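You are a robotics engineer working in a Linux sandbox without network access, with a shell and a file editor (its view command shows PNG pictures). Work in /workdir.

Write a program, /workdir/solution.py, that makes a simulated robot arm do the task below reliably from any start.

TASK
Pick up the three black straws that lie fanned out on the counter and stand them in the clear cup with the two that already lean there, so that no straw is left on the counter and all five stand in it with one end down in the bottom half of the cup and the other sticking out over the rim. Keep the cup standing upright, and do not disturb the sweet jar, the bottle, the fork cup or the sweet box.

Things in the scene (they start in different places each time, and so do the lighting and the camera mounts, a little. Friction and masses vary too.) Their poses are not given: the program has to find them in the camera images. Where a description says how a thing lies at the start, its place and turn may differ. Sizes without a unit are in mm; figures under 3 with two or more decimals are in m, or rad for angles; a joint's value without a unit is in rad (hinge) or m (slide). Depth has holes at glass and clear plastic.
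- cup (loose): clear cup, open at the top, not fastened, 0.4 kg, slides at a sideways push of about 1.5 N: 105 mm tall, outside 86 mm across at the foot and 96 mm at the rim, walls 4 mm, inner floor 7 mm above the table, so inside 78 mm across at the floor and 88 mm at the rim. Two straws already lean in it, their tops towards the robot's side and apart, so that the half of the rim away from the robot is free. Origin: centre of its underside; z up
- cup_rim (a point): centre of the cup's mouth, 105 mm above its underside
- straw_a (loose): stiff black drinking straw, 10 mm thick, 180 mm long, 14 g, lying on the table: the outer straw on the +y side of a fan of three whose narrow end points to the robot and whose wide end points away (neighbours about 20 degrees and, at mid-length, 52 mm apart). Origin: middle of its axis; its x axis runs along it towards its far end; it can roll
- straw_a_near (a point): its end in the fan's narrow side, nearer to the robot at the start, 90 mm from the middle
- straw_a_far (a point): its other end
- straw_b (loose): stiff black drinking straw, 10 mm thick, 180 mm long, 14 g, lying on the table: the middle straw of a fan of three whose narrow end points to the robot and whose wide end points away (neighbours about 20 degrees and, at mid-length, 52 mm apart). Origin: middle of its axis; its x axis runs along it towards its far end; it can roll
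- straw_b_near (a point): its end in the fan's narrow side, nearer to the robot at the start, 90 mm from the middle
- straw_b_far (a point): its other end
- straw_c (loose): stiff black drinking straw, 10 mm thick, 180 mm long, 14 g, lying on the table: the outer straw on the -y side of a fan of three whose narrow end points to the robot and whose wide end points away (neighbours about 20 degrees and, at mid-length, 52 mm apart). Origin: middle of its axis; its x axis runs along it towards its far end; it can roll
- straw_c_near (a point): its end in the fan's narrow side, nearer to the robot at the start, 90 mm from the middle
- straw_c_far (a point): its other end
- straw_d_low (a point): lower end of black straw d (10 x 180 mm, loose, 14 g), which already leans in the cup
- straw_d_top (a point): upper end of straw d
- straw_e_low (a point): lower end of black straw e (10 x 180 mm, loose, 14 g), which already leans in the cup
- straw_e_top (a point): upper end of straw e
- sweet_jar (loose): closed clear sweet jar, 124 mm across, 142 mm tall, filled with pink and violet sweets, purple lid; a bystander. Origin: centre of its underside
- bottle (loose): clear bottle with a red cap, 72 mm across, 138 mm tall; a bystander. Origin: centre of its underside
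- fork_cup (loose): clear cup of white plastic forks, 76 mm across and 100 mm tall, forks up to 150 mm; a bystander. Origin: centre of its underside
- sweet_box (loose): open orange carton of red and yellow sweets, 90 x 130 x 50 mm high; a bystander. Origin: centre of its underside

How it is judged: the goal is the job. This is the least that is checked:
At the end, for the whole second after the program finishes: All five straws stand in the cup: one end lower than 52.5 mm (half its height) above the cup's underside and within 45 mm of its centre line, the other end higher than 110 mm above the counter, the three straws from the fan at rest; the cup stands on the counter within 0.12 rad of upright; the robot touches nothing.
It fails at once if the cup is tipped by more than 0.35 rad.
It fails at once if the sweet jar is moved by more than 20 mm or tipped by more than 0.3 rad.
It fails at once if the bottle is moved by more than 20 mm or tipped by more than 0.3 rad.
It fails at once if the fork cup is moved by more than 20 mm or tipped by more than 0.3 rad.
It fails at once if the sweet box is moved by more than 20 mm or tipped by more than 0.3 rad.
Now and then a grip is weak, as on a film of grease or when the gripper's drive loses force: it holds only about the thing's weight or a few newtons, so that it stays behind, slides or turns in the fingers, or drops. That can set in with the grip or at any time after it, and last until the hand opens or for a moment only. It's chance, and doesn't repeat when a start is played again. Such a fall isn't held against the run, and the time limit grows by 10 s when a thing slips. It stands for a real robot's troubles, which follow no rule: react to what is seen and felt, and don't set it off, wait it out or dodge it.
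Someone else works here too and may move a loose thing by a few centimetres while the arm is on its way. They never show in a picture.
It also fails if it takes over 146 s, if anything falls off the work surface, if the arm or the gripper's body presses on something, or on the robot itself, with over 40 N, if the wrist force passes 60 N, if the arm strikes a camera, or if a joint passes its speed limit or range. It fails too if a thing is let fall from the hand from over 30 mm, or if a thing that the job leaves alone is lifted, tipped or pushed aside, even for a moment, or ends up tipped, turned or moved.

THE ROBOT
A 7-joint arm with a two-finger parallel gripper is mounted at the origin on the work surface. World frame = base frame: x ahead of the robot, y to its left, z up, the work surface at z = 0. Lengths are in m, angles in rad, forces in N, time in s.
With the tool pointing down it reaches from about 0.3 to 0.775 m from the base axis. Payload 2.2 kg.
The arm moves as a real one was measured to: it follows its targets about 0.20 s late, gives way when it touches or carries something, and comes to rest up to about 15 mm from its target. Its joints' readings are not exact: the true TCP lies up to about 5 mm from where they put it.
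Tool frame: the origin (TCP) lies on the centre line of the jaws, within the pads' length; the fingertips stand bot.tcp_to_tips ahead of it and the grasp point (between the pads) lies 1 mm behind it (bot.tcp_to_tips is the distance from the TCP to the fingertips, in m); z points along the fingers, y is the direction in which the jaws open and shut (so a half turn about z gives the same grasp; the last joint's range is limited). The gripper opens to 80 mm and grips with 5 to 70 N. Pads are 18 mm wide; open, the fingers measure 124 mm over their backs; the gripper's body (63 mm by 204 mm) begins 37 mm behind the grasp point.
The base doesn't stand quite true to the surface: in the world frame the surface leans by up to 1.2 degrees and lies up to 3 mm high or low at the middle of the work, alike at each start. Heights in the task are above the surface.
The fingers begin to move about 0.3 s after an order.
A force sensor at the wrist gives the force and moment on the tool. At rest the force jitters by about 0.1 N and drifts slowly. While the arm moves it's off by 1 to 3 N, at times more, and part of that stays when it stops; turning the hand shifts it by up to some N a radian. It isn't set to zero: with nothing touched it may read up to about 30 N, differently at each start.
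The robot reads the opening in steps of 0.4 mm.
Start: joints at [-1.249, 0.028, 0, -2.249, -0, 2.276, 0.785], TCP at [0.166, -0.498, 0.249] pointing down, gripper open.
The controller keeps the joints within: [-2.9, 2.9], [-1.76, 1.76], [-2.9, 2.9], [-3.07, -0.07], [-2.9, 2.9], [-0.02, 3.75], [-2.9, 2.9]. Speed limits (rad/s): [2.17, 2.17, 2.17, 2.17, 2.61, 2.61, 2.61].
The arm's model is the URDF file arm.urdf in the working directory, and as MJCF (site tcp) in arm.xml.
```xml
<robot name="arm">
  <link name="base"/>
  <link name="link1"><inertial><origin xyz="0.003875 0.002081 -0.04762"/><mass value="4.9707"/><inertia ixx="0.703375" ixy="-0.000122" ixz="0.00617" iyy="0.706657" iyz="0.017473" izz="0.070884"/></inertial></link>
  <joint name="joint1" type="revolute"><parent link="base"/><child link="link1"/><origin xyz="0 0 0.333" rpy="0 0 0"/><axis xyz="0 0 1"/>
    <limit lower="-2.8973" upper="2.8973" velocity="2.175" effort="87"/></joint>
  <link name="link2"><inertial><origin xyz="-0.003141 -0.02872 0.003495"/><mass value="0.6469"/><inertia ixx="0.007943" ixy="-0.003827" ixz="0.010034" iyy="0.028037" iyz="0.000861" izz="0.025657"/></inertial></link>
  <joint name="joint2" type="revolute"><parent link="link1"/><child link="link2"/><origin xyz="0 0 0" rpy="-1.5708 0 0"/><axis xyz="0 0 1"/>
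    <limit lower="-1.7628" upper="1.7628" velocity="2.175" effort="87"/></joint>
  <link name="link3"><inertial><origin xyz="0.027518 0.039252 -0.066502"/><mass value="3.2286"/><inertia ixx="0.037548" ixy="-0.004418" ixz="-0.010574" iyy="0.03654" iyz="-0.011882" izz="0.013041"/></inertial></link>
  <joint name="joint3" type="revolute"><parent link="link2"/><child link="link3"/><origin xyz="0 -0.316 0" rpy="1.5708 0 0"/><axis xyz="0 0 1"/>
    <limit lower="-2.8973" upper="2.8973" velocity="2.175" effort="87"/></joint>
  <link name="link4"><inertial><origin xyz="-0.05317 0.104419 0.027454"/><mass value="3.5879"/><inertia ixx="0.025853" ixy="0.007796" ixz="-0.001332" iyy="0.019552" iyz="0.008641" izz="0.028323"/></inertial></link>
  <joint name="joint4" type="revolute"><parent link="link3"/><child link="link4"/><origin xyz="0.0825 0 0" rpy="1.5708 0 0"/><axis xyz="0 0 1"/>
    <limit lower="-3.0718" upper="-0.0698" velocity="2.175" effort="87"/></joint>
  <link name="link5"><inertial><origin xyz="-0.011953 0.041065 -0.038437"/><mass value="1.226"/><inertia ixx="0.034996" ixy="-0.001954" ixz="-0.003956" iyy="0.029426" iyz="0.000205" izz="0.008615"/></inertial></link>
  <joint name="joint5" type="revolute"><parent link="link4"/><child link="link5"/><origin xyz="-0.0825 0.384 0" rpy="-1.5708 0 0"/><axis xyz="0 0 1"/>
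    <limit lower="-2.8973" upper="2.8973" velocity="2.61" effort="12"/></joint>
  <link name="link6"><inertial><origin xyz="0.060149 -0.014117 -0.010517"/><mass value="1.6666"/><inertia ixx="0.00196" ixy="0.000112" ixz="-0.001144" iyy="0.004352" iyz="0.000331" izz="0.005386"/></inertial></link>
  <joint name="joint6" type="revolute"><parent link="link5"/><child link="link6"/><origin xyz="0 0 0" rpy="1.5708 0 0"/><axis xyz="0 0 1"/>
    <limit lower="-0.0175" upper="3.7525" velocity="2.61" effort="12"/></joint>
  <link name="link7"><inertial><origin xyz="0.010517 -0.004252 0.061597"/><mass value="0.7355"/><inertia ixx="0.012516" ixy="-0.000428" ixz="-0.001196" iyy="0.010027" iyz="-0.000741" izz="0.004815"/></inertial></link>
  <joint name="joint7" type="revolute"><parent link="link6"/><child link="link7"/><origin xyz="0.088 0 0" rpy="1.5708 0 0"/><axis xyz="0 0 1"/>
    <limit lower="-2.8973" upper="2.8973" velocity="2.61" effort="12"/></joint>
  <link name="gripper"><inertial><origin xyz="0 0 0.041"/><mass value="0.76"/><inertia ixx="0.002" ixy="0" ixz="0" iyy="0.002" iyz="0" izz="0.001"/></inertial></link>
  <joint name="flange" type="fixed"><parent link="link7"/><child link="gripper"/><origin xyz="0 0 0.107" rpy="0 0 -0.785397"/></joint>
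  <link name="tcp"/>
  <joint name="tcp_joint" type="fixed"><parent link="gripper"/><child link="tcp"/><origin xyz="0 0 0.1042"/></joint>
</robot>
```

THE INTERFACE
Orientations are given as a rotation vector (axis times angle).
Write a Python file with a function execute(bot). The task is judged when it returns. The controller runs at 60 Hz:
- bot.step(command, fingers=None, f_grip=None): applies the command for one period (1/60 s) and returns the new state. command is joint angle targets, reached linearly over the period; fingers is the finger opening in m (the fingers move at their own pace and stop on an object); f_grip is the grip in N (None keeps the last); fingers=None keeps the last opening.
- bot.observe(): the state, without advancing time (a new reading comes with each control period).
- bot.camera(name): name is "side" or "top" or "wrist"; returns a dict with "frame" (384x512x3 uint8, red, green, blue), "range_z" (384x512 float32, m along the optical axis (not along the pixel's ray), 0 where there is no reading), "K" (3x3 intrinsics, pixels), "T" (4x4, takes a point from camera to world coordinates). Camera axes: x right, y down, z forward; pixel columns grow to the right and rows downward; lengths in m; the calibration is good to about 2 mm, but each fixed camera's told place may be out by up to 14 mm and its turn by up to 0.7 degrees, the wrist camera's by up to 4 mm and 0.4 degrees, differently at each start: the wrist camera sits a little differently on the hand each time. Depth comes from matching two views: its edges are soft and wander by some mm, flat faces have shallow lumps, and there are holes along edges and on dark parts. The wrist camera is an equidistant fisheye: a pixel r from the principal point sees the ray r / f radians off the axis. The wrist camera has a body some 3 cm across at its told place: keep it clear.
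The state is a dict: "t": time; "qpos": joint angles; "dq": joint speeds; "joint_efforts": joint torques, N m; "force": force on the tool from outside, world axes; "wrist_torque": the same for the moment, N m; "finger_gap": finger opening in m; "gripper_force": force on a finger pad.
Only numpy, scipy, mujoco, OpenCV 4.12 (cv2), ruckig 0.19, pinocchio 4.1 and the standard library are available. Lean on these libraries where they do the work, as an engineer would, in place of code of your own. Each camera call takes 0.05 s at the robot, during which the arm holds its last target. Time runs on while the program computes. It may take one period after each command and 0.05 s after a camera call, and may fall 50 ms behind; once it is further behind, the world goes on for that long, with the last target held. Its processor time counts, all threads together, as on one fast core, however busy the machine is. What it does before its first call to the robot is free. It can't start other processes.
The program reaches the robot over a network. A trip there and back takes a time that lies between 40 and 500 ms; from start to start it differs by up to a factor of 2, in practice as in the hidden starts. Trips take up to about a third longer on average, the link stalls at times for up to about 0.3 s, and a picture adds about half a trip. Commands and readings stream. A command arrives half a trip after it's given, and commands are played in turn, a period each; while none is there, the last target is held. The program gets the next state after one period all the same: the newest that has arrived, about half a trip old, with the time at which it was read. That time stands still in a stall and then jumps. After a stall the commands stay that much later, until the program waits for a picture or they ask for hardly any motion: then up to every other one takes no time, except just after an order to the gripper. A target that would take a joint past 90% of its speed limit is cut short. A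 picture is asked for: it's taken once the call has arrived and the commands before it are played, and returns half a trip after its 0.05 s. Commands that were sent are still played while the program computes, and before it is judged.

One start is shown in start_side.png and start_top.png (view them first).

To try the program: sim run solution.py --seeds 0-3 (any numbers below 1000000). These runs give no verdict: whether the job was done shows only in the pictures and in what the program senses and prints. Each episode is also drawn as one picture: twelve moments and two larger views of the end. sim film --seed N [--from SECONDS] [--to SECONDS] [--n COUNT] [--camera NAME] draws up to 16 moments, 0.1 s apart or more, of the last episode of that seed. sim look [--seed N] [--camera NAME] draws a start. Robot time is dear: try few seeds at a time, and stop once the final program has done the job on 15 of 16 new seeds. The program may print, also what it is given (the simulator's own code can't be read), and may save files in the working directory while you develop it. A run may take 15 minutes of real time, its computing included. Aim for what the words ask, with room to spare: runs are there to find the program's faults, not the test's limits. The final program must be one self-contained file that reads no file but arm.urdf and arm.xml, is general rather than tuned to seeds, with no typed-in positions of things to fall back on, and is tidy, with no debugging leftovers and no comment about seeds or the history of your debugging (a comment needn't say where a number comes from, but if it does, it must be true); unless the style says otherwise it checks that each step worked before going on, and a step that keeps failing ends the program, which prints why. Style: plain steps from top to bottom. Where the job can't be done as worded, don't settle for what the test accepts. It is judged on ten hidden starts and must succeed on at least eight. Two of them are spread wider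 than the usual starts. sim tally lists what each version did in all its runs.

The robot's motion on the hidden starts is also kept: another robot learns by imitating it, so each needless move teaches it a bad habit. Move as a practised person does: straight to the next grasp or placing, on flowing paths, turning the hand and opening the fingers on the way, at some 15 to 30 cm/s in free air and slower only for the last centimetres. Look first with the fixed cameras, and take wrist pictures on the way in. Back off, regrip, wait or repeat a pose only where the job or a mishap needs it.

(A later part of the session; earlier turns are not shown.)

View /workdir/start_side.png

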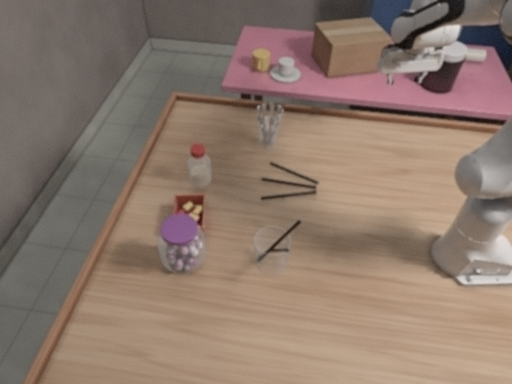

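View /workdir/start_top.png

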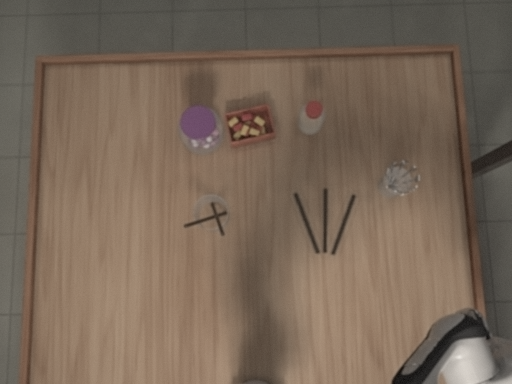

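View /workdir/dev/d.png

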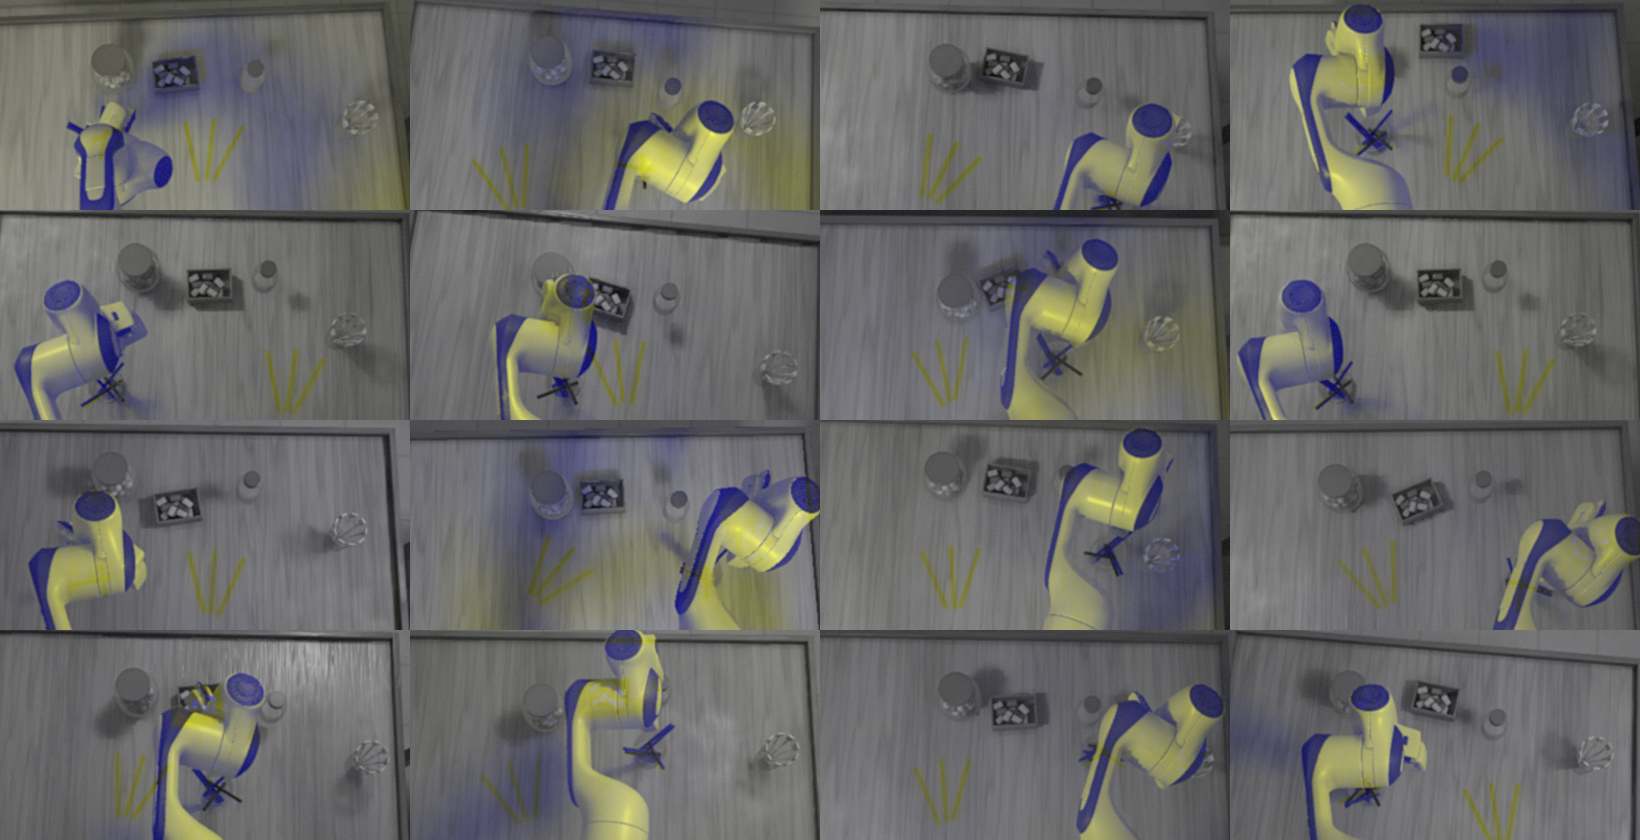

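```bash
cd /workdir; python - <<'E'
import sys;sys.path.insert(0,'dev');from ed import Ed
e=Ed('solution.py');rep,between=e.rep,e.between
rep('''    rays = view.rays[rows, cols]
''','''    hidden = cv2.dilate((view.valid & (view.heights > 0.19)).astype(np.uint8), np.ones((7, 7), np.uint8))
    rays = view.rays[rows, cols][hidden[rows, cols] == 0]
''')
rep("side = rot[:, 1] * np.copysign(0.07, rot[:, 1] @ (pos_now - scene.cup))","side = rot[:, 1] * (0.07 if rot[:, 1] @ (pos_now - scene.cup) > 0 else -0.095)")
between("        if length < STRAW_LENGTH - 0.012:","        loose.append",'''        if in_view[0] != in_view[1] and length < STRAW_LENGTH - 0.008:
            middle += direction * (STRAW_LENGTH - length) / 2 * (1 if in_view[0] else -1)
        elif length < STRAW_LENGTH - 0.025:
            continue
''')
rep("tail = 0.033","tail = 0.030");rep("TAIL = 0.016","TAIL = 0.015")
e.save()
E
cat > dev/syn.py <<'E'
import sys; sys.path.insert(0,'.');sys.path.insert(0,'dev')
from v import *
import copy
class A:
    def __init__(s,d):s.d=d;s.state=d['s'];s.gap=.0803
    def pose(s):return forward(s.state['qpos'])
    def set_offsets(s,o):pass
    def picture(s,n):return s.d[n]
Ds=[pickle.load(open(f,'rb')) for f in sorted(glob.glob('data/g*.pkl'))];S=[Scene(A(d)) for d in Ds];q0=Ds[0]['s']['qpos']
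mode=sys.argv[1];rng=np.random.default_rng(int(sys.argv[2]));bad=0;N=int(sys.argv[3]);st=[]
for n in range(N):
    sc=copy.copy(S[n%8]);B=sc.bystanders[:,:2];rel=[s-sc.cup for s in sc.standing]
    while 1:
        cup=np.array([rng.uniform(.38,.7),rng.uniform(-.38,.38),0]);c=np.array([rng.uniform(.44,.62),rng.uniform(-.36,.36),.005]);yaw=rng.uniform(-.6,.6)
        if mode=='fan': lo=[c+k*.052*heading(yaw+np.pi/2)+np.outer([-.09,.09],heading(yaw+k*.35)) for k in(-1,0,1)]
        else: c=np.array([rng.uniform(.35,.7),rng.uniform(-.36,.36),.005]);lo=[c+np.outer([-.09,.09],heading(rng.uniform(0,6.3)))]
        P=points_along(lo)[:,:2];dc=np.linalg.norm(P-cup[:2],axis=1).min()
        if (dc>.1 if mode=='fan' else .05<dc<.12) and np.linalg.norm(cup[:2])<.76 and np.linalg.norm(B-cup[:2],axis=1).min()>.075 and np.linalg.norm(P[:,None]-B,axis=2).min()>.025:break
    sc.cup=cup;sc.standing=[s+cup for s in rel];sc.loose=lo;q=q0
    try:
      while sc.loose:
        g,look=choose_grasp(q,sc);r=route(q,look,sc.obstacles(),.036);rg=min(clearance(a,sc.obstacles(),.036) for a in r[3:]) if len(r)>3 else 1
        sq=hand_clearance(g.pos+g.slide,g.rot,points_along([s for s in sc.loose if mismatch(s,g.straw)>.004],37),g.opening)-.005
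        legs=straight_legs(look,[(g.pos+g.slide,1),(g.pos,1)],g.rot);qg=legs[-1][0][-1];gg=clearance(qg,sc.obstacles(),g.opening)
        sc.forget(g.straw);held=(g.straw-g.pos)@g.rot
        lk,legs=choose_insertion(sc,held,1.5,qg,lambda b:cup_lookouts(sc,b,g.pos))
        r=route(look,lk,sc.obstacles(),.036,held);cg=min(clearance(a,sc.obstacles(),.01,held) for a in r)
        q=legs[-1][0][-1];p,R=forward(q);tail,tip=p+held@R.T;hc=hand_clearance(p,R,sc.cup_points(),.03)-.005;bg=clearance(q,sc.bystanders,.03)
        st.append([gg,sq,rg,cg,hc,bg])
        if min(gg-.01,sq,rg-.005,cg-.005,hc-.003,bg-.012)<0: print(n,len(sc.loose),'tight',np.array(st[-1]).round(3),cup[:2],c[:2])
        sc.standing.append(tip+np.outer([0,.18],unit(.7*unit((tail-tip)*[1,1,0])+UP)));q=legs[0][0][-1]
    except Mishap as e: bad+=1;print(n,len(sc.loose),e,cup[:2],c[:2],'yaw %.2f dc %.3f'%(yaw,dc))
print(mode,'bad',bad,'of',N,np.percentile(st,[0,5,50],axis=0))
E
export OMP_NUM_THREADS=1; (python dev/syn.py fan 0 60 > /tmp/a & python dev/syn.py fan 1 60 >/tmp/b & python dev/syn.py one 0 120 >/tmp/c; wait); cat /tmp/a /tmp/b /tmp/c
```

```text
15 1 tight [0.009 0.033 0.021 0.061 0.017 0.163] [ 0.4335 -0.0794] [0.6038 0.0442]
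15 0 tight [0.009 0.995 0.05  0.065 0.015 0.112] [ 0.4335 -0.0794] [0.6038 0.0442]
21 2 no loose straw can be reached with room for the hand [0.5729 0.1179] [ 0.6045 -0.313 ] yaw 0.40 dc 0.331
29 1 no loose straw can be reached with room for the hand [ 0.393  -0.2325] [ 0.6101 -0.2429] yaw 0.42 dc 0.134
41 0 tight [0.009 0.995 0.014 0.046 0.01  0.19 ] [0.5025 0.05  ] [ 0.6174 -0.0518]
fan bad 2 of 60 [[0.0087 0.0047 0.0137 0.0099 0.0034 0.024 ]
 [0.0179 0.005  0.0311 0.0321 0.0125 0.0387]
 [0.0499 0.0353 0.0573 0.0564 0.0177 0.1124]]
18 1 tight [0.119 0.005 0.067 0.    0.023 0.039] [ 0.6096 -0.17  ] [ 0.4641 -0.3269]
37 1 no loose straw can be reached with room for the hand [0.5524 0.2947] [ 0.572  -0.0663] yaw -0.02 dc 0.299
48 0 tight [0.007 0.995 0.016 0.045 0.025 0.117] [0.4725 0.1672] [ 0.4639 -0.0121]
49 2 tight [-0.012  0.008  0.071  0.051  0.016  0.102] [0.4692 0.1154] [0.6103 0.2191]
49 2 no loose straw can be reached with room for the hand [0.4692 0.1154] [0.6103 0.2191] yaw -0.26 dc 0.117
53 1 no loose straw can be reached with room for the hand [0.43   0.3594] [ 0.6044 -0.2543] yaw 0.57 dc 0.537
fan bad 3 of 60 [[-0.0121  0.0047  0.0055  0.0005  0.0108  0.0335]
 [ 0.0186  0.005   0.031   0.0267  0.0138  0.0389]
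 [ 0.0505  0.0375  0.0559  0.0559  0.0177  0.1114]]
1 0 tight [0.004 0.995 0.035 0.05  0.014 0.095] [0.5209 0.3455] [0.6983 0.3232]
2 1 no loose straw can be reached with room for the hand [0.4652 0.0296] [0.6062 0.0823] yaw -0.55 dc 0.064
6 0 tight [0.033 0.995 0.053 0.004 0.015 0.066] [ 0.5563 -0.2342] [ 0.4894 -0.1483]
7 1 no loose straw can be reached with room for the hand [0.561  0.3692] [0.6563 0.318 ] yaw -0.50 dc 0.091
11 1 no loose straw can be reached with room for the hand [ 0.4832 -0.2623] [ 0.635  -0.2954] yaw -0.25 dc 0.075
13 0 tight [0.006 0.995 0.052 0.023 0.02  0.033] [ 0.5823 -0.1512] [ 0.5692 -0.0022]
14 0 tight [0.031 0.995 0.058 0.    0.029 0.15 ] [0.5897 0.3308] [0.6397 0.2557]
15 0 tight [0.01  0.995 0.037 0.048 0.01  0.102] [0.4731 0.2205] [0.6297 0.1021]
21 1 no loose straw can be reached with room for the hand [0.6059 0.1483] [0.5681 0.0288] yaw -0.21 dc 0.091
22 1 no loose straw can be reached with room for the hand [0.5388 0.2272] [0.6556 0.2694] yaw 0.56 dc 0.061
25 1 no loose straw can be reached with room for the hand [ 0.4943 -0.1713] [ 0.4721 -0.3538] yaw -0.57 dc 0.113
27 1 no loose straw can be reached with room for the hand [0.3813 0.1761] [0.3578 0.0914] yaw 0.54 dc 0.082
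30 1 no loose straw can be reached with room for the hand [0.5843 0.0039] [ 0.5346 -0.0492] yaw -0.58 dc 0.054
32 0 tight [0.006 0.995 0.006 0.01  0.028 0.145] [ 0.4729 -0.0096] [0.5426 0.1491]
34 1 no loose straw can be reached with room for the hand [ 0.5471 -0.2287] [ 0.6098 -0.216 ] yaw 0.06 dc 0.055
36 1 no loose straw can be reached with room for the hand [ 0.5086 -0.009 ] [0.6173 0.1324] yaw -0.23 dc 0.088
40 1 no loose straw can be reached with room for the hand [ 0.5492 -0.2748] [ 0.6865 -0.2879] yaw -0.17 dc 0.054
44 0 tight [0.009 0.995 0.013 0.037 0.019 0.033] [ 0.5813 -0.1283] [ 0.6342 -0.1873]
46 1 no loose straw can be reached with room for the hand [ 0.4524 -0.1977] [ 0.6362 -0.1708] yaw -0.37 dc 0.100
48 1 no loose straw can be reached with room for the hand [ 0.485  -0.1728] [ 0.5986 -0.2203] yaw -0.27 dc 0.081
52 1 no loose straw can be reached with room for the hand [ 0.4691 -0.1114] [ 0.5318 -0.2714] yaw 0.11 dc 0.087
53 1 no loose straw can be reached with room for the hand [0.5564 0.0192] [0.6504 0.0999] yaw 0.43 dc 0.101
56 0 tight [0.021 0.995 0.031 0.004 0.015 0.081] [ 0.5492 -0.2574] [ 0.4741 -0.3083]
61 1 no loose straw can be reached with room for the hand [ 0.6149 -0.1719] [ 0.6356 -0.2704] yaw -0.16 dc 0.098
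63 1 no loose straw can be reached with room for the hand [ 0.413  -0.3164] [ 0.5787 -0.305 ] yaw -0.32 dc 0.088
64 0 tight [0.004 0.995 0.056 0.044 0.017 0.044] [ 0.5692 -0.321 ] [ 0.4929 -0.2197]
67 1 no loose straw can be reached with room for the hand [ 0.6425 -0.0266] [0.6593 0.1723] yaw -0.34 dc 0.112
72 1 no loose straw can be reached with room for the hand [0.5792 0.3406] [0.611  0.2697] yaw -0.11 dc 0.074
73 1 no loose straw can be reached with room for the hand [ 0.4836 -0.2848] [ 0.5052 -0.3576] yaw 0.12 dc 0.073
80 1 no loose straw can be reached with room for the hand [ 0.5177 -0.3382] [ 0.6734 -0.3194] yaw -0.12 dc 0.073
82 1 no loose straw can be reached with room for the hand [ 0.5231 -0.1673] [ 0.6063 -0.1766] yaw -0.51 dc 0.057
85 1 no loose straw can be reached with room for the hand [ 0.4629 -0.1105] [ 0.5741 -0.1571] yaw -0.44 dc 0.098
88 1 no loose straw can be reached with room for the hand [ 0.4863 -0.0948] [ 0.3519 -0.0168] yaw -0.47 dc 0.067
89 1 no loose straw can be reached with room for the hand [0.4987 0.0294] [0.6002 0.1114] yaw 0.05 dc 0.089
101 0 tight [0.048 0.995 0.    0.018 0.032 0.106] [ 0.47   -0.2579] [ 0.3939 -0.2062]
102 1 no loose straw can be reached with room for the hand [ 0.5072 -0.2772] [ 0.4815 -0.2083] yaw 0.34 dc 0.061
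105 1 no loose straw can be reached with room for the hand [ 0.5469 -0.2725] [ 0.6693 -0.3037] yaw -0.12 dc 0.089
109 1 no loose straw can be reached with room for the hand [ 0.4478 -0.2978] [ 0.5491 -0.2895] yaw 0.25 dc 0.072
117 1 no loose straw can be reached with room for the hand [0.5908 0.2492] [0.5163 0.1178] yaw 0.40 dc 0.091
one bad 29 of 120 [[0.0044 0.995  0.     0.0001 0.0096 0.0226]
 [0.0094 0.995  0.0141 0.0102 0.0126 0.0402]
 [0.0386 0.995  0.0519 0.0382 0.0194 0.1005]]
```

```bash
cd /workdir; python - <<'E'
s=open('dev/syn.py').read()
s=s.replace("'yaw %.2f dc %.3f'%(yaw,dc))","""'yaw %.2f dc %.3f'%(yaw,dc),[(round(c),round(np.degrees(np.arccos(-g.rot[2,2]))),len(postures(g.pos,g.rot)),g.pos[:2].round(2).tolist(),g.rot[:2,0].round(1).tolist()) for c,g in grasp_options(sc.loose,sc)][:30:3])""")
open('dev/syn.py','w').write(s)
E
export OMP_NUM_THREADS=1; (python dev/syn.py fan 0 30 > /tmp/a & python dev/syn.py fan 1 60 >/tmp/b & python dev/syn.py one 0 70 >/tmp/c; wait); cat /tmp/a /tmp/b /tmp/c | grep 'no ' | sed 's/no loose.*hand//'
```

```text
21 2  [0.5729 0.1179] [ 0.6045 -0.313 ] yaw 0.40 dc 0.331 [(0, 35, 0, [0.7, -0.36], [-0.8, -0.0]), (1, 29, 0, [0.7, -0.36], [-0.9, -0.0]), (3, 14, 0, [0.7, -0.36], [-1.0, -0.1]), (7, 5, 0, [0.7, -0.36], [-1.0, -0.1]), (11, 14, 0, [0.67, -0.28], [-0.9, -0.4])]
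29 1  [ 0.393  -0.2325] [ 0.6101 -0.2429] yaw 0.42 dc 0.134 []
37 1  [0.5524 0.2947] [ 0.572  -0.0663] yaw -0.02 dc 0.299 []
49 2  [0.4692 0.1154] [0.6103 0.2191] yaw -0.26 dc 0.117 []
53 1  [0.43   0.3594] [ 0.6044 -0.2543] yaw 0.57 dc 0.537 []
2 1  [0.4652 0.0296] [0.6062 0.0823] yaw -0.55 dc 0.064 []
7 1  [0.561  0.3692] [0.6563 0.318 ] yaw -0.50 dc 0.091 []
11 1  [ 0.4832 -0.2623] [ 0.635  -0.2954] yaw -0.25 dc 0.075 []
21 1  [0.6059 0.1483] [0.5681 0.0288] yaw -0.21 dc 0.091 []
22 1  [0.5388 0.2272] [0.6556 0.2694] yaw 0.56 dc 0.061 []
25 1  [ 0.4943 -0.1713] [ 0.4721 -0.3538] yaw -0.57 dc 0.113 []
27 1  [0.3813 0.1761] [0.3578 0.0914] yaw 0.54 dc 0.082 [(0, 35, 0, [0.28, 0.08], [0.8, 0.1]), (4, 22, 0, [0.28, 0.08], [0.9, 0.1]), (9, 29, 0, [0.28, 0.08], [0.9, 0.1])]
30 1  [0.5843 0.0039] [ 0.5346 -0.0492] yaw -0.58 dc 0.054 []
34 1  [ 0.5471 -0.2287] [ 0.6098 -0.216 ] yaw 0.06 dc 0.055 []
36 1  [ 0.5086 -0.009 ] [0.6173 0.1324] yaw -0.23 dc 0.088 []
40 1  [ 0.5492 -0.2748] [ 0.6865 -0.2879] yaw -0.17 dc 0.054 [(3, 35, 0, [0.76, -0.31], [-0.8, 0.3]), (7, 29, 0, [0.76, -0.31], [-0.8, 0.3])]
46 1  [ 0.4524 -0.1977] [ 0.6362 -0.1708] yaw -0.37 dc 0.100 []
48 1  [ 0.485  -0.1728] [ 0.5986 -0.2203] yaw -0.27 dc 0.081 []
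52 1  [ 0.4691 -0.1114] [ 0.5318 -0.2714] yaw 0.11 dc 0.087 []
53 1  [0.5564 0.0192] [0.6504 0.0999] yaw 0.43 dc 0.101 []
61 1  [ 0.6149 -0.1719] [ 0.6356 -0.2704] yaw -0.16 dc 0.098 []
63 1  [ 0.413  -0.3164] [ 0.5787 -0.305 ] yaw -0.32 dc 0.088 []
67 1  [ 0.6425 -0.0266] [0.6593 0.1723] yaw -0.34 dc 0.112 []
```

```bash
cd /workdir; cat > dev/t5.py <<'E'
import sys; sys.path.insert(0,'.');sys.path.insert(0,'dev')
from v import *
tops=[pickle.load(open(f,'rb'))['top'] for f in sorted(glob.glob('data/g*.pkl'))]+[pickle.load(open(f,'rb'))['shots'][0][1] for f in sorted(glob.glob('data/r19[5-7]*.pkl'))]
ims=[]
for s in tops:
    v=View(s);P=v.points[v.black&(v.heights>.07)&(v.heights<.19)];cup=find_cup(v,np.median(P,0),.08);B=find_bystanders(v,cup);im=np.full((300,480,3),255,'u1')
    X=lambda p:(int(240-p[1]*380),int(300-(p[0]-.25)*380))
    for b in B[np.argsort(B[:,2])]:cv2.circle(im,X(b),3,(int(255-b[2]*1500),0,int(b[2]*1500)),-1)
    cv2.circle(im,X(cup),18,(0,150,0))
    for a in find_loose(v,cup)+find_standing(v,cup):cv2.line(im,X(a[0]),X(a[1]),(0,0,0))
    cv2.rectangle(im,(0,0),(479,299),(0,0,0));ims.append(im)
cv2.imwrite('dev/d.png',np.vstack([np.hstack(ims[i:i+4]) for i in range(0,16,4)]))
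E
python dev/t5.py
```

View /workdir/dev/d.png

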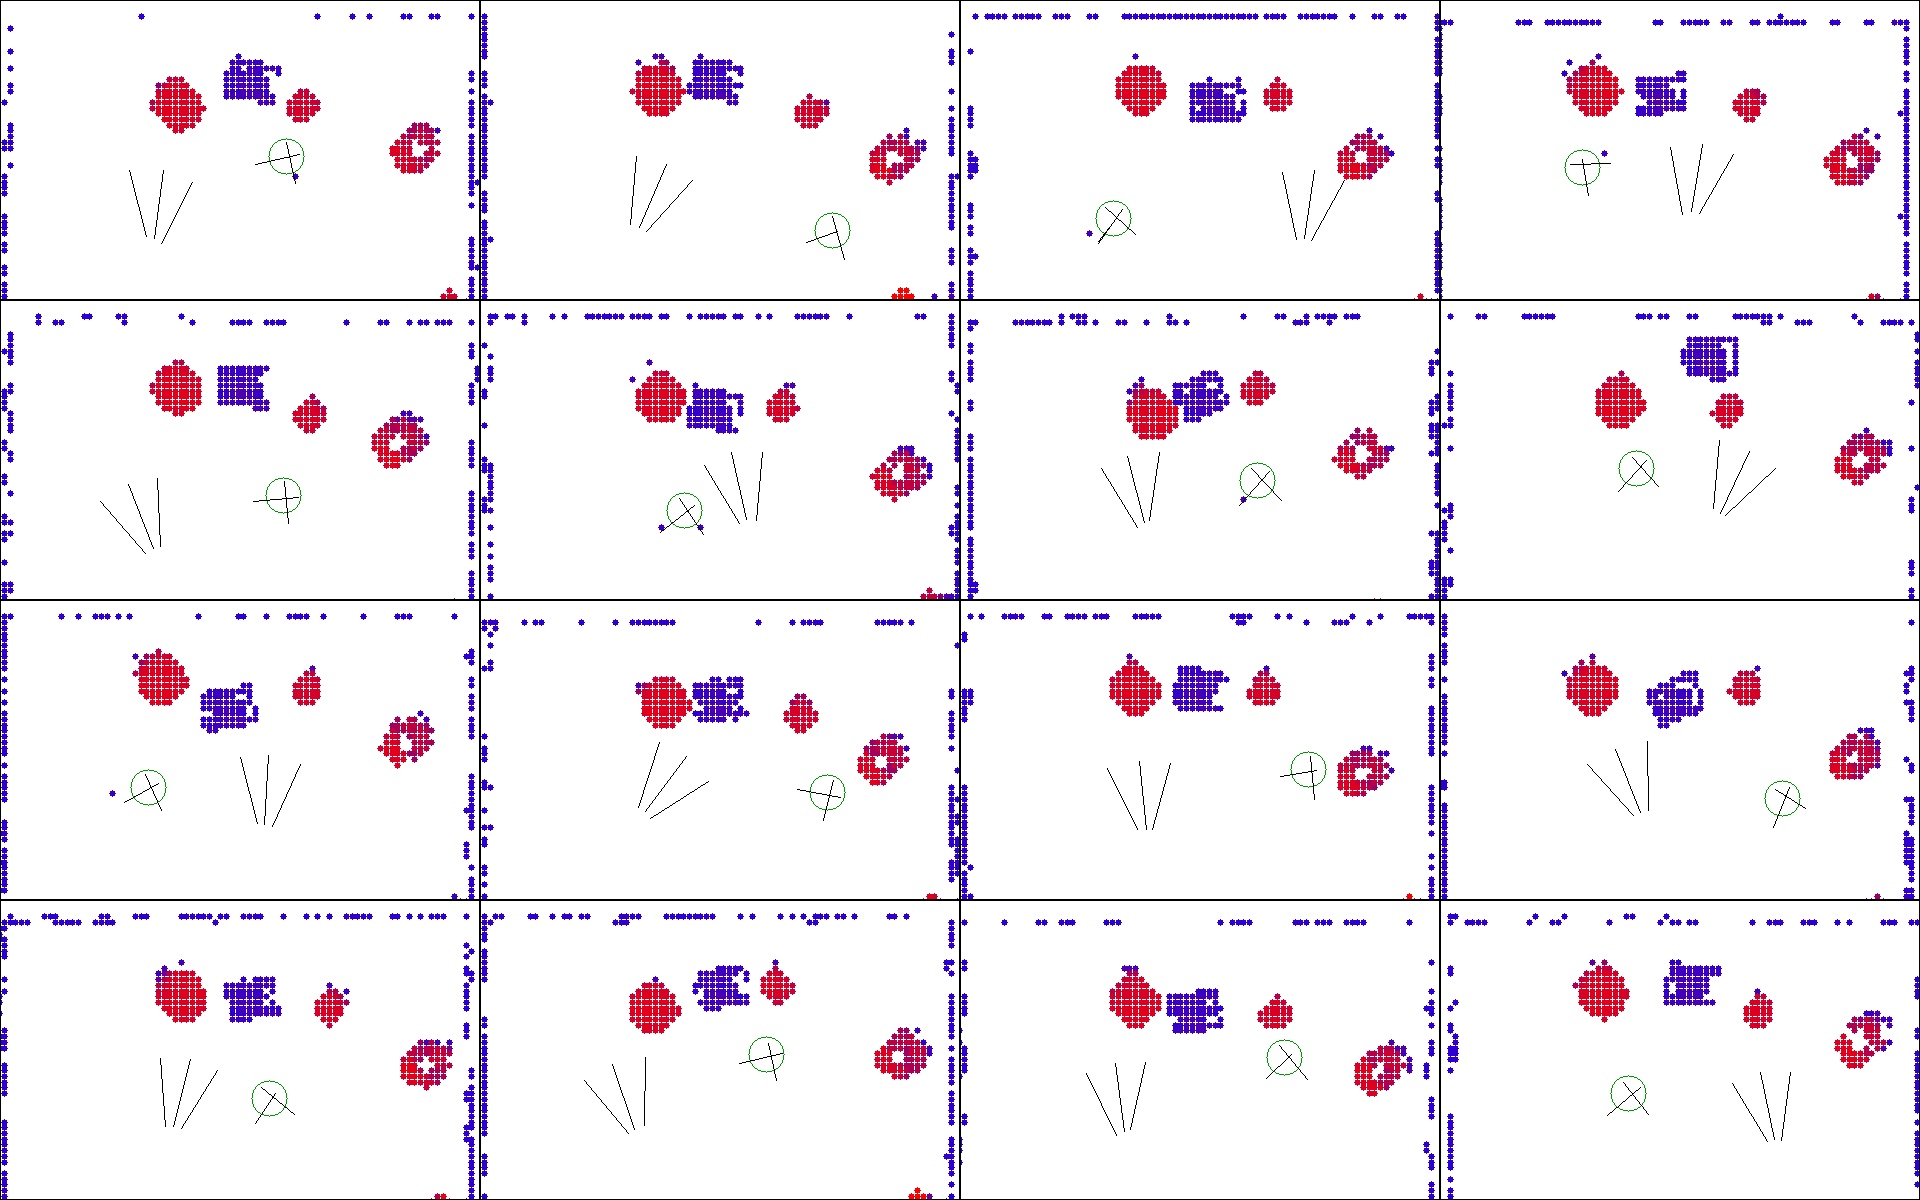

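```bash
cd /workdir; python - <<'E'
import sys;sys.path.insert(0,'dev');from ed import Ed
e=Ed('solution.py');rep,between=e.rep,e.between
rep('''    hidden = cv2.dilate((view.valid & (view.heights > 0.19)).astype(np.uint8), np.ones((7, 7), np.uint8))
    rays = view.rays[rows, cols][hidden[rows, cols] == 0]
''','''    rays = view.rays[rows, cols][~view.by_robot()[rows, cols]]
''')
rep("    def heights_behind",'''    def by_robot(self):
        """Pixels on or beside anything taller than the things on the counter."""
        return cv2.dilate((self.valid & (self.heights > TALLEST)).astype(np.uint8), np.ones((7, 7), np.uint8)) > 0

    def heights_behind''')
rep("CUP_FOOT_RADIUS, CUP_RIM_RADIUS = 0.043, 0.048\n","CUP_FOOT_RADIUS, CUP_RIM_RADIUS = 0.043, 0.048\nTALLEST = 0.195   # nothing on the counter reaches higher\n")
rep("(view.heights < 0.195)","(view.heights < TALLEST)");rep("(top.heights < 0.19)]","(top.heights < TALLEST)]")
between("    points, heights = view.points[view.valid]","    # The clear bodies",'''    from_cup = np.linalg.norm(view.points[..., :2] - cup[:2], axis=-1)
    straw_like = cv2.dilate(view.black.astype(np.uint8), np.ones((5, 5), np.uint8)) > 0
    keep = (view.valid & (view.heights > 0.02) & ~view.by_robot() & (from_cup > np.where(straw_like, 0.1, 0.055))
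            & (np.linalg.norm(view.points[..., :2], axis=-1) > 0.25) & (np.abs(view.points[..., :2]).max(axis=-1) < 1))
    cell = 0.015
    cells = tuple(np.round((view.points[keep][:, :2] + 1) / cell).astype(int).T)
    tops, counts = np.zeros((2, round(2 / cell) + 2, round(2 / cell) + 2), np.float32)
    np.maximum.at(tops, cells, view.heights[keep])
    np.add.at(counts, cells, 1)
    _, blobs, stats, _ = cv2.connectedComponentsWithStats((counts >= 4).astype(np.uint8))
    tops[(blobs == 0) | (stats[blobs, cv2.CC_STAT_AREA] < 4)] = 0
''')
between("            if way_out is not None:\n                total","                if total < best_cost:",'''            gap = clearance(q, obstacles, grasp.opening)
            if way_out is not None and gap > 0.004:
                total = (cost + 0.3 * effort(q_now, way_out[-1]) + max(awkwardness(q), awkwardness(way_out[-1]))
                         + shortfall(gap, 0.02, 0.005))
''')
e.save()
E
cat > dev/inj.py <<'E'

_n={'look':0,'pinch':0}
_lk=look_into_cup;_pi=pinch
def look_into_cup(arm,scene):
    r=_lk(arm,scene);_n['look']+=1
    if MODE=='cup' and _n['look'] in(1,3):
        R=arm.pose()[1];d=(-.03*unit(R[:,0]*[1,1,0]) if _n['look']==1 else .03*R[:,1])*[1,1,0];print('INJECT cup',d)
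        scene.cup=scene.cup+d;scene.standing=[s+d for s in scene.standing]
    return r
def pinch(arm,scene,grasp,legs):
    _n['pinch']+=1;k=_n['pinch']
    if MODE=='straw' and k in(1,3):
        d=.025*(unit(grasp.straw[1]-grasp.straw[0]) if k==3 else grasp.rot[:,1]);print('INJECT straw',d)
        legs=straight_legs(arm.q,[(forward(l[0][-1])[0]+d,l[1]) for l in legs],grasp.rot);grasp=grasp._replace(pos=grasp.pos+d)
        h=_pi(arm,scene,grasp,legs);return h+d@grasp.rot
    h=_pi(arm,scene,grasp,legs)
    if MODE=='straw' and k==4 or MODE=='lost' and k==2:
        print('INJECT lost');p,R=forward(arm.q);R2=pin.exp3(UP*(1.0 if arm.q[6]>0 else -1.0))@R
        a=straight(arm.q,p+.02*UP,R);b=straight(a[-1],p+[-.06,.0,.02],R2);c=straight(b[-1],p+[-.06,0,.006],R2)
        arm.move((a+b+c,.1));arm.opening=.02;arm.hold(.8);arm.move((straight(arm.q,p+[-.06,0,.2],R2),.2));arm.opening=0.;arm.hold(1);arm.exit=None
    return h
E
sed -i 's/^_n=/_n=/' dev/inj.py
for m in cup:20 straw:21; do (cat solution.py dev/wrap.py; echo "MODE='${m%:*}'"; cat dev/inj.py) > dev/dbg_${m%:*}.py; sim run dev/dbg_${m%:*}.py --seeds ${m#*:}; done
```

```text
seed 20: ran (60.56 s, 1.76 s of it while the program computed)
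  peaks (forces smoothed over 0.04 s; joint_speed as a share of its limit): {'wrist_N': 2.72, 'joint_speed': 0.66}
  printed:
      4.6 approach pitch 35 far 1 pos [ 0.54  -0.224  0.004] op 0.036 slide 0.000 loose 3
      7.3 pinch err [-0.1 -0.7  0.4] gap 0.0093 f 15 held [ 55. 165.]
     10.8 look_int cup [ 0.497  0.138 -0.003] n 2 held [ 55. 163.]
    INJECT cup [-0.   -0.03  0.  ]
     14.2 insert MISHAP the cup has moved
    Trying the cup again: the cup has moved.
     17.1 look_int cup [ 0.497  0.139 -0.003] n 2 held [ 55. 163.]
     20.6 insert bearing 135 tilt 39 lean 16 tip [-0.007  0.025  0.01 ] tiperr [-1.   1.  -1.3] room 0.008 hand 0.015 q [ 0.4  0.2 -0.  -2.4 -1.2  2.5 -0.2]
     24.8 approach pitch 22 far 0 pos [ 0.378 -0.302  0.004] op 0.024 slide 0.025 loose 2
     27.7 pinch err [-0.4 -0.8 -0.5] gap 0.0093 f 15 held [ 68. 165.]
     31.3 look_int cup [ 0.497  0.138 -0.002] n 3 held [ 68. 163.]
    INJECT cup [ 0.015 -0.026  0.   ]
     34.8 insert MISHAP the cup has moved
    Trying the cup again: the cup has moved.
     37.6 look_int cup [ 0.497  0.138 -0.002] n 3 held [ 68. 162.]
     41.2 insert bearing 62 tilt 53 lean 16 tip [ 0.02  -0.011  0.014] tiperr [1.7 0.7 3.2] room 0.007 hand 0.019 q [ 0.4  0.5  0.  -1.8 -0.5  1.5  0.4]
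     45.4 approach pitch 14 far 0 pos [ 0.392 -0.272  0.004] op 0.036 slide 0.000 loose 1
     48.0 pinch err [ 2.  -0.3 -0.3] gap 0.0097 f 15 held [ 76. 165.]
     51.4 look_int cup [ 0.497  0.138 -0.002] n 4 held [ 76. 162.]
     55.1 insert bearing 44 tilt 61 lean 17 tip [-0.016  0.019  0.013] tiperr [2.  1.2 2.2] room 0.003 hand 0.014 q [ 0.4  0.6  0.  -1.6 -0.3  1.3  0.4]
     58.0 count_st cup [ 0.497  0.138 -0.002] len [0.18 0.18 0.18 0.18 0.18]
    Finished: no straw is seen on the counter, and 5 are seen standing in the cup.
    joint travel [ 8.7  8.3  1.6  8.9  8.3 13.9 12.7] max q3 0.4
    dips []
    data/r20210041.pkl
seed 20 drawn, picture: /workdir/pics/film_30_20.png
1 run
seed 21: ran (49.76 s, 1.57 s of it while the program computed)
  peaks (forces smoothed over 0.04 s; joint_speed as a share of its limit): {'wrist_N': 7.69, 'joint_speed': 0.66}
  printed:
      6.2 approach pitch 29 far 0 pos [0.536 0.129 0.008] op 0.024 slide 0.045 loose 3
    INJECT straw [ 0.002 -0.025  0.   ]
     10.8 pinch MISHAP the fingers did not close round the straw
    Mishap: the fingers did not close round the straw.
     12.8 approach pitch 29 far 0 pos [0.493 0.134 0.008] op 0.024 slide 0.045 loose 3
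     16.3 pinch err [-0.2  1.7  0.8] gap 0.0093 f 15 held [ 61. 165.]
     22.0 look_int cup [ 0.511 -0.065 -0.005] n 2 held [ 61. 165.]
     25.8 insert bearing -75 tilt 43 lean 18 tip [0.01  0.001 0.013] tiperr [ 3.5 -0.2  2. ] room 0.005 hand 0.017 q [-0.3  0.3  0.  -2.1  0.7  1.9  1.5]
     30.6 approach pitch 29 far 1 pos [0.629 0.062 0.007] op 0.036 slide 0.000 loose 2
    INJECT straw [-0.024  0.007  0.   ]
     33.4 pinch err [-0.7 -0.2 -0.2] gap 0.0097 f 10 held [ 61. 140.]
     36.3 look_int cup [ 0.511 -0.063 -0.005] n 3 held [ 61. 160.]
     40.0 insert bearing 72 tilt 47 lean 15 tip [0.019 0.02  0.012] tiperr [1.2 1.5 1.4] room 0.008 hand 0.022 q [ 0.1  0.4 -0.  -2.  -0.8  1.9  0. ]
     44.6 approach pitch 35 far 0 pos [0.508 0.083 0.008] op 0.036 slide 0.000 loose 1
     48.0 pinch err [ 2.2 -0.   0.7] gap 0.0097 f 10 held [ 55. 165.]
    INJECT lost
    Traceback (most recent call last):
      File "/workdir/dev/dbg_straw.py", line 1038, in execute
        try:_ex(_Bot(bot))
            ~~~^^^^^^^^^^^
      File "/workdir/dev/dbg_straw.py", line 979, in execute
        stand_one_straw(arm, scene)
        ~~~~~~~~~~~~~~~^^^^^^^^^^^^
      File "/workdir/dev/dbg_straw.py", line 926, in stand_one_straw
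        held, max_lean = pinch(arm, scene, grasp, legs), np.pi / 2
                         ~~~~~^^^^^^^^^^^^^^^^^^^^^^^^^
      File "/workdir/dev/dbg_straw.py", line 1062, in pinch
        a=straight(arm.q,p+.02*UP,R);b=straight(a[-1],p+[-.06,.0,.02],R2);c=straight(b[-1],p+[-.06,0,.006],R2)
                                                                                     ~^^^^
    TypeError: 'NoneType' object is not subscriptable
    
    joint travel [ 8.   5.8  4.4  4.6  7.1  6.9 13.4] max q3 1.5
    dips []
    data/r20342904.pkl
seed 21 drawn, picture: /workdir/pics/film_31_21.png
1 run
```

```bash
cd /workdir; wc solution.py; cat > dev/t2.py <<'E'
import sys; sys.path.insert(0,'.');sys.path.insert(0,'dev')
from v import *
for f,a,b in(('r20342904',10,23),('r19593539',17,29)):
  L=pickle.load(open('data/%s.pkl'%f,'rb'))
  for l in [l for l in L['log'] if a<l[1]['t']<b][::25]:print('%.1f'%l[1]['t'],l[1]['qpos'].round(2),forward(l[1]['qpos'])[0].round(2))
E
python dev/t2.py
```

```text
  996  5919 47613 solution.py
10.0 [ 0.57  0.71 -0.43 -2.38 -0.39  3.62  1.41] [0.54 0.11 0.02]
10.4 [ 0.57  0.71 -0.43 -2.38 -0.39  3.62  1.41] [0.54 0.11 0.02]
10.8 [ 0.58  0.71 -0.43 -2.38 -0.39  3.62  1.41] [0.54 0.11 0.02]
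11.3 [ 0.58  0.71 -0.43 -2.38 -0.39  3.62  1.41] [0.54 0.11 0.02]
11.7 [ 0.58  0.67 -0.43 -2.41 -0.4   3.57  1.4 ] [0.54 0.11 0.03]
12.9 [ 0.43  0.42 -0.3  -2.31 -0.68  3.24  1.58] [0.58 0.13 0.12]
13.3 [ 0.43  0.42 -0.3  -2.31 -0.68  3.24  1.58] [0.58 0.13 0.12]
13.7 [ 0.53  0.46 -0.4  -2.34 -0.69  3.31  1.64] [0.57 0.13 0.1 ]
14.1 [ 0.77  0.59 -0.54 -2.46 -0.36  3.49  1.54] [0.53 0.14 0.05]
14.5 [ 0.78  0.69 -0.55 -2.42 -0.35  3.54  1.57] [0.53 0.14 0.03]
15.0 [ 0.76  0.75 -0.54 -2.38 -0.38  3.57  1.61] [0.53 0.14 0.01]
15.4 [ 0.81  0.73 -0.55 -2.46 -0.3   3.62  1.57] [0.51 0.14 0.01]
15.8 [ 0.84  0.73 -0.55 -2.5  -0.27  3.64  1.56] [0.49 0.14 0.01]
16.2 [ 0.84  0.73 -0.55 -2.5  -0.27  3.64  1.56] [0.49 0.14 0.01]
16.8 [ 0.84  0.73 -0.55 -2.5  -0.27  3.64  1.56] [0.49 0.14 0.01]
17.3 [ 0.84  0.72 -0.55 -2.51 -0.26  3.64  1.55] [0.49 0.14 0.01]
17.7 [ 0.92  0.52 -0.57 -2.65 -0.09  3.57  1.36] [0.47 0.14 0.06]
18.1 [ 1.21  0.42 -0.81 -2.69  0.25  3.41  1.05] [0.47 0.11 0.11]
18.5 [ 1.59  0.42 -1.13 -2.67  0.62  3.24  0.74] [0.48 0.1  0.15]
18.9 [ 1.96  0.41 -1.45 -2.66  0.99  3.08  0.43] [0.47 0.12 0.19]
19.3 [ 1.88  0.39 -1.42 -2.56  1.04  2.88  0.45] [0.48 0.15 0.19]
19.8 [ 1.5   0.37 -1.14 -2.39  0.87  2.68  0.69] [0.51 0.16 0.17]
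20.2 [ 1.13  0.35 -0.87 -2.23  0.71  2.48  0.92] [0.54 0.15 0.17]
20.6 [ 0.75  0.32 -0.61 -2.07  0.56  2.28  1.14] [0.57 0.13 0.2 ]
21.0 [ 0.38  0.29 -0.34 -1.9   0.4   2.07  1.37] [0.6  0.08 0.25]
22.2 [-0.11  0.25  0.01 -1.7   0.2   1.8   1.66] [ 0.6  -0.03  0.34]
22.7 [-0.11  0.25  0.01 -1.7   0.2   1.8   1.66] [ 0.6  -0.03  0.34]
17.0 [-0.47  0.4  -0.09 -2.17 -0.77  3.22 -1.57] [ 0.59 -0.28  0.18]
17.4 [-0.45  0.23 -0.04 -2.3  -0.44  3.14 -1.79] [ 0.57 -0.26  0.23]
17.9 [-0.31  0.24 -0.04 -2.31 -0.49  3.09 -1.14] [ 0.59 -0.18  0.21]
18.3 [-0.17  0.27 -0.04 -2.29 -0.57  3.05 -0.48] [ 0.6  -0.09  0.19]
18.7 [-0.03  0.3  -0.05 -2.29 -0.64  3.    0.19] [ 0.6  -0.01  0.17]
19.1 [ 0.12  0.32 -0.06 -2.28 -0.71  2.96  0.85] [0.59 0.06 0.15]
19.5 [ 0.26  0.35 -0.06 -2.28 -0.77  2.92  1.52] [0.57 0.14 0.13]
20.8 [ 0.42  0.37 -0.07 -2.27 -0.85  2.87  2.23] [0.53 0.21 0.11]
21.3 [ 0.42  0.37 -0.07 -2.27 -0.85  2.87  2.23] [0.53 0.21 0.11]
21.7 [ 0.39  0.49 -0.09 -2.18 -1.23  2.91  2.57] [0.55 0.2  0.07]
22.1 [ 0.37  0.62 -0.09 -2.07 -1.48  2.92  2.81] [0.56 0.2  0.03]
22.5 [ 0.45  0.69 -0.19 -2.02 -1.45  2.98  2.83] [0.57 0.2  0.01]
22.9 [ 0.77  0.73 -0.49 -2.08 -1.3   3.14  2.84] [0.55 0.2  0.01]
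23.3 [ 0.95  0.76 -0.64 -2.15 -1.21  3.22  2.84] [0.53 0.21 0.01]
23.8 [ 0.96  0.76 -0.65 -2.15 -1.2   3.22  2.84] [0.53 0.21 0.01]
24.3 [ 0.96  0.76 -0.65 -2.15 -1.2   3.22  2.84] [0.53 0.21 0.01]
24.7 [ 0.96  0.76 -0.65 -2.15 -1.2   3.22  2.84] [0.53 0.21 0.01]
25.1 [ 0.99  0.64 -0.65 -2.24 -1.18  3.16  2.79] [0.51 0.22 0.04]
25.5 [ 1.04  0.35 -0.65 -2.37 -1.05  2.98  2.57] [0.5  0.23 0.12]
25.9 [ 0.99  0.11 -0.61 -2.38 -0.82  2.72  2.27] [0.52 0.19 0.21]
26.4 [ 0.73  0.19 -0.5  -2.18 -0.65  2.53  2.16] [0.59 0.1  0.24]
26.8 [ 0.44  0.28 -0.38 -1.95 -0.45  2.31  2.03] [ 0.63 -0.    0.26]
27.2 [ 0.09  0.38 -0.23 -1.69 -0.21  2.06  1.87] [ 0.65 -0.12  0.28]
28.4 [-0.48  0.55  0.01 -1.25  0.17  1.64  1.6 ] [ 0.62 -0.28  0.33]
28.9 [-0.48  0.55  0.01 -1.25  0.17  1.64  1.6 ] [ 0.62 -0.28  0.33]
```

```bash
cd /workdir; python - <<'E'
import sys;sys.path.insert(0,'dev');from ed import Ed
e=Ed('solution.py');rep,between=e.rep,e.between
rep("def effort(",'''def raised(q, height):
    """Joint angles near q with the tool lifted straight up to a height; the hand may tilt a little."""
    goal = np.append(forward(q)[0][:2], height)
    for _ in range(4):
        jac = jacobian(q)[:3]
        weighted = jac * JOINT_SHARE
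        q = q + weighted.T @ np.linalg.solve(weighted @ jac.T + 1e-3 * np.eye(3), goal - forward(q)[0])
    return np.clip(q, MODEL.lowerPositionLimit + 0.07, MODEL.upperPositionLimit - 0.07)


def effort(''')
between("        vias = []\n","        path = [q for a",'''        vias = [raised(q, height) for q, height in zip((q_from, q_to), heights) if forward(q)[0][2] < height]
        corners = [q_from, *vias, q_to]
''')
rep('''total = (cost + 0.3 * effort(q_now, way_out[-1]) + max(awkwardness(q), awkwardness(way_out[-1]))
                         + shortfall(gap, 0.02, 0.005))''','''total = (cost + 0.3 * effort(q_now, way_out[-1]) + 2 * effort(way_out[-1], q)
                         + max(awkwardness(q), awkwardness(way_out[-1])) + shortfall(gap, 0.02, 0.005))''')
between("    options = [(cost + 60","    if not any(mismatch(straw, grasp",'''    best = refine_grasp(arm.q, grasp, seen, scene)
    if best is not None:
        return best
''')
rep("def insertion_options(",'''def refine_grasp(q_now, planned, seen, scene):
    """The best grasp close to the planned one on the straws as seen from nearby: (grasp, legs), or None."""
    obstacles = scene.obstacles()
    best, best_cost = None, np.inf
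    for cost, grasp in grasp_options(seen, scene):
        cost += 60 * np.linalg.norm(grasp.pos - planned.pos)
        if grasp.rot[:, 1] @ planned.rot[:, 1] < 0.6 or cost > best_cost - 0.5:
            continue
        landing = grasp.pos + grasp.slide
        stops = [(landing + 0.04 * grasp.back, NEAR_SPEED), (grasp.pos - 0.001 * UP, LAST_SPEED)]
        if grasp.slide.any():
            stops[1:1] = [(landing + 0.002 * UP, LAST_SPEED), (grasp.pos + 0.001 * UP, LAST_SPEED)]
        legs = straight_legs(q_now, stops, grasp.rot)
        if legs is not None:
            end = legs[-1][0][-1]
            gap = clearance(end, obstacles, grasp.opening)
            total = cost + 2 * effort(q_now, end) + awkwardness(end) + shortfall(gap, 0.02, 0.005)
            if gap > 0.004 and total < best_cost:
                best, best_cost = (grasp, legs), total
    return best


def insertion_options(''')
rep('''    def heights_behind(self, points):
        """Height of what the picture shows in the direction of each point; nan if nothing."""''','''    def seen_towards(self, points):
        """The point that the picture shows in the direction of each point; nan if none."""''')
rep("        return np.where(inside & self.valid[rows, cols], self.heights[rows, cols], np.nan)\n",'''        return np.where((inside & self.valid[rows, cols])[:, None], self.points[rows, cols], np.nan)

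    def heights_towards(self, points):
        return self.height(self.seen_towards(points))
''')
e.s=e.s.replace("heights_behind","heights_towards")
between("    tail = 0.001 -","    return origin + np.outer",'''    tail = 0.001 - np.sort(skin @ direction)[10]
    # If the tail runs on behind the gripper's body, better press the tip down than let it fall.
    beyond = origin - np.outer(tail + np.arange(1, 4) * 0.001, direction) + STRAW_RADIUS * np.cross([0, 1, 0], direction)
    if tail > 0.017 and np.any((view.seen_towards(pos + beyond @ rot.T) - pos) @ rot[:, 2] < -0.035):
        tail += 0.010
''')
rep("TAIL = 0.015","TAIL = 0.014");rep("CUP_FLOOR + 0.014:","CUP_FLOOR + 0.015:")
e.save()
e=Ed('dev/inj.py');e.rep("(1.0 if arm.q[6]>0 else -1.0)","(.9 if arm.q[6]>0 else -.9)");e.rep("MODE=='straw' and k==4 or MODE=='lost' and k==2","MODE=='lost' and k==1")
e.rep("    return h\n","""    if MODE=='lost' and k in(3,4):
        print('INJECT pivot');p,R=forward(arm.q);arm.opening=.0099 if k==3 else .00995;arm.hold(.8);arm.move((straight(arm.q,p+(.17 if k==3 else .1)*UP,R),.12));arm.hold(.5);print('gap',arm.gap,arm.state['gripper_force']);arm.opening=0.;arm.hold(.8);arm.exit=None
    return h
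""");e.save()
E
export OMP_NUM_THREADS=1; python dev/t.py data/r19[5-7]*.pkl data/r2*.pkl
for m in lost:22; do (cat solution.py dev/wrap.py; echo "MODE='${m%:*}'"; cat dev/inj.py) > dev/dbg_${m%:*}.py; sim run dev/dbg_${m%:*}.py --seeds ${m#*:}; done
```

```text
['55.2/153', '55.4/163', '55.5/164', '55.6/164', '61.6/166', '61.8/166']
['55.3/163', '55.3/163', '61.4/163', '61.5/163', '55.6/152', '55.7/153']
['55.4/165', '55.5/165', '68.3/163', '68.4/163', '68.6/163', '68.5/164']
['68.1/163', '68.1/163', '76.1/165', '76.3/165', '67.8/166', '67.9/166']
['76.2/168', '76.4/167', '55.5/150', '55.6/150', '68.3/165', '68.2/165']
['55.5/163', '55.5/164', '60.9/151', '61.0/150', '68.3/163', '68.5/164']
['55.7/165', '55.7/164', '76.4/164', '76.3/165', '68.3/165', '68.4/164']
['55.4/164', '55.5/163', '68.3/163', '68.2/164', '67.5/148', '67.3/149']
['54.8/153', '55.1/163', '54.7/163', '55.0/163', '67.8/163', '67.7/163', '67.8/162', '67.9/162', '76.0/162', '76.3/162']
['61.3/165', '61.5/164', '61.4/150', '61.4/150']
seed 22: ran (70.02 s, 1.96 s of it while the program computed)
  peaks (forces smoothed over 0.04 s; joint_speed as a share of its limit): {'wrist_N': 4.61, 'joint_speed': 0.66}
  printed:
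      5.1 approach pitch 22 far 1 pos [ 0.598 -0.084  0.005] op 0.036 slide 0.000 loose 3
      8.0 pinch err [0.2 0.2 0.2] gap 0.0093 f 15 held [ 68. 166.]
    INJECT lost
     13.5 carry MISHAP the straw slipped out of the fingers
    Mishap: the straw slipped out of the fingers.
     15.2 search [[ 0.458 -0.189  0.006  0.634 -0.152  0.005]
     [ 0.372 -0.024  0.006  0.54  -0.088  0.005]
     [ 0.457 -0.21   0.007  0.635 -0.237  0.005]]
     16.9 approach pitch 35 far 1 pos [ 0.534 -0.087  0.006] op 0.036 slide 0.000 loose 3
     19.9 pinch err [ 0.2 -0.6 -0.3] gap 0.0093 f 15 held [ 55. 166.]
     23.8 look_int cup [ 0.535  0.115 -0.004] n 2 held [ 56. 166.]
     27.7 insert bearing 118 tilt 38 lean 18 tip [0.003 0.025 0.013] tiperr [2.  1.  1.6] room 0.008 hand 0.016 q [ 0.3  0.3 -0.  -2.2 -1.   2.3 -0.3]
     32.2 approach pitch 5 far 1 pos [ 0.629 -0.157  0.003] op 0.036 slide 0.000 loose 2
     35.1 pinch err [0.1 4.5 0.5] gap 0.0097 f 15 held [ 85. 166.]
    INJECT pivot
    gap 0.010043999999999999 0.6674490217119455
     41.8 look_int cup [ 0.535  0.117 -0.003] n 3 held [ 10. 173.]
     46.0 insert bearing 15 tilt 9 lean 0 tip [-0.022 -0.007  0.011] tiperr [ 2.  -1.4 -0.5] room 0.003 hand 0.037 q [ 0.2  0.2 -0.  -2.2 -0.   2.2  0.7]
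     50.2 approach pitch 29 far 0 pos [ 0.479 -0.216  0.005] op 0.036 slide 0.000 loose 1
     53.1 pinch err [ 3.   0.5 -0.7] gap 0.0093 f 15 held [ 61. 166.]
    INJECT pivot
    gap 0.010043999999999999 0.24068058002740145
     59.6 look_int cup [ 0.534  0.115 -0.002] n 4 held [ 25. 164.]
     63.5 insert bearing 1 tilt 24 lean 0 tip [0.019 0.017 0.011] tiperr [ 0.9 -1.4 -0.2] room 0.004 hand 0.028 q [ 0.2  0.5  0.  -1.7  0.1  1.8  1. ]
     66.6 count_st cup [ 0.535  0.116 -0.002] len [0.18 0.18 0.18 0.18 0.18]
    Finished: no straw is seen on the counter, and 5 are seen standing in the cup.
    joint travel [ 5.9  6.7  1.4  6.   4.5  8.9 15.5] max q3 0.5
    dips []
    data/r20580375.pkl
seed 22 drawn, picture: /workdir/pics/film_32_22.png
1 run
```

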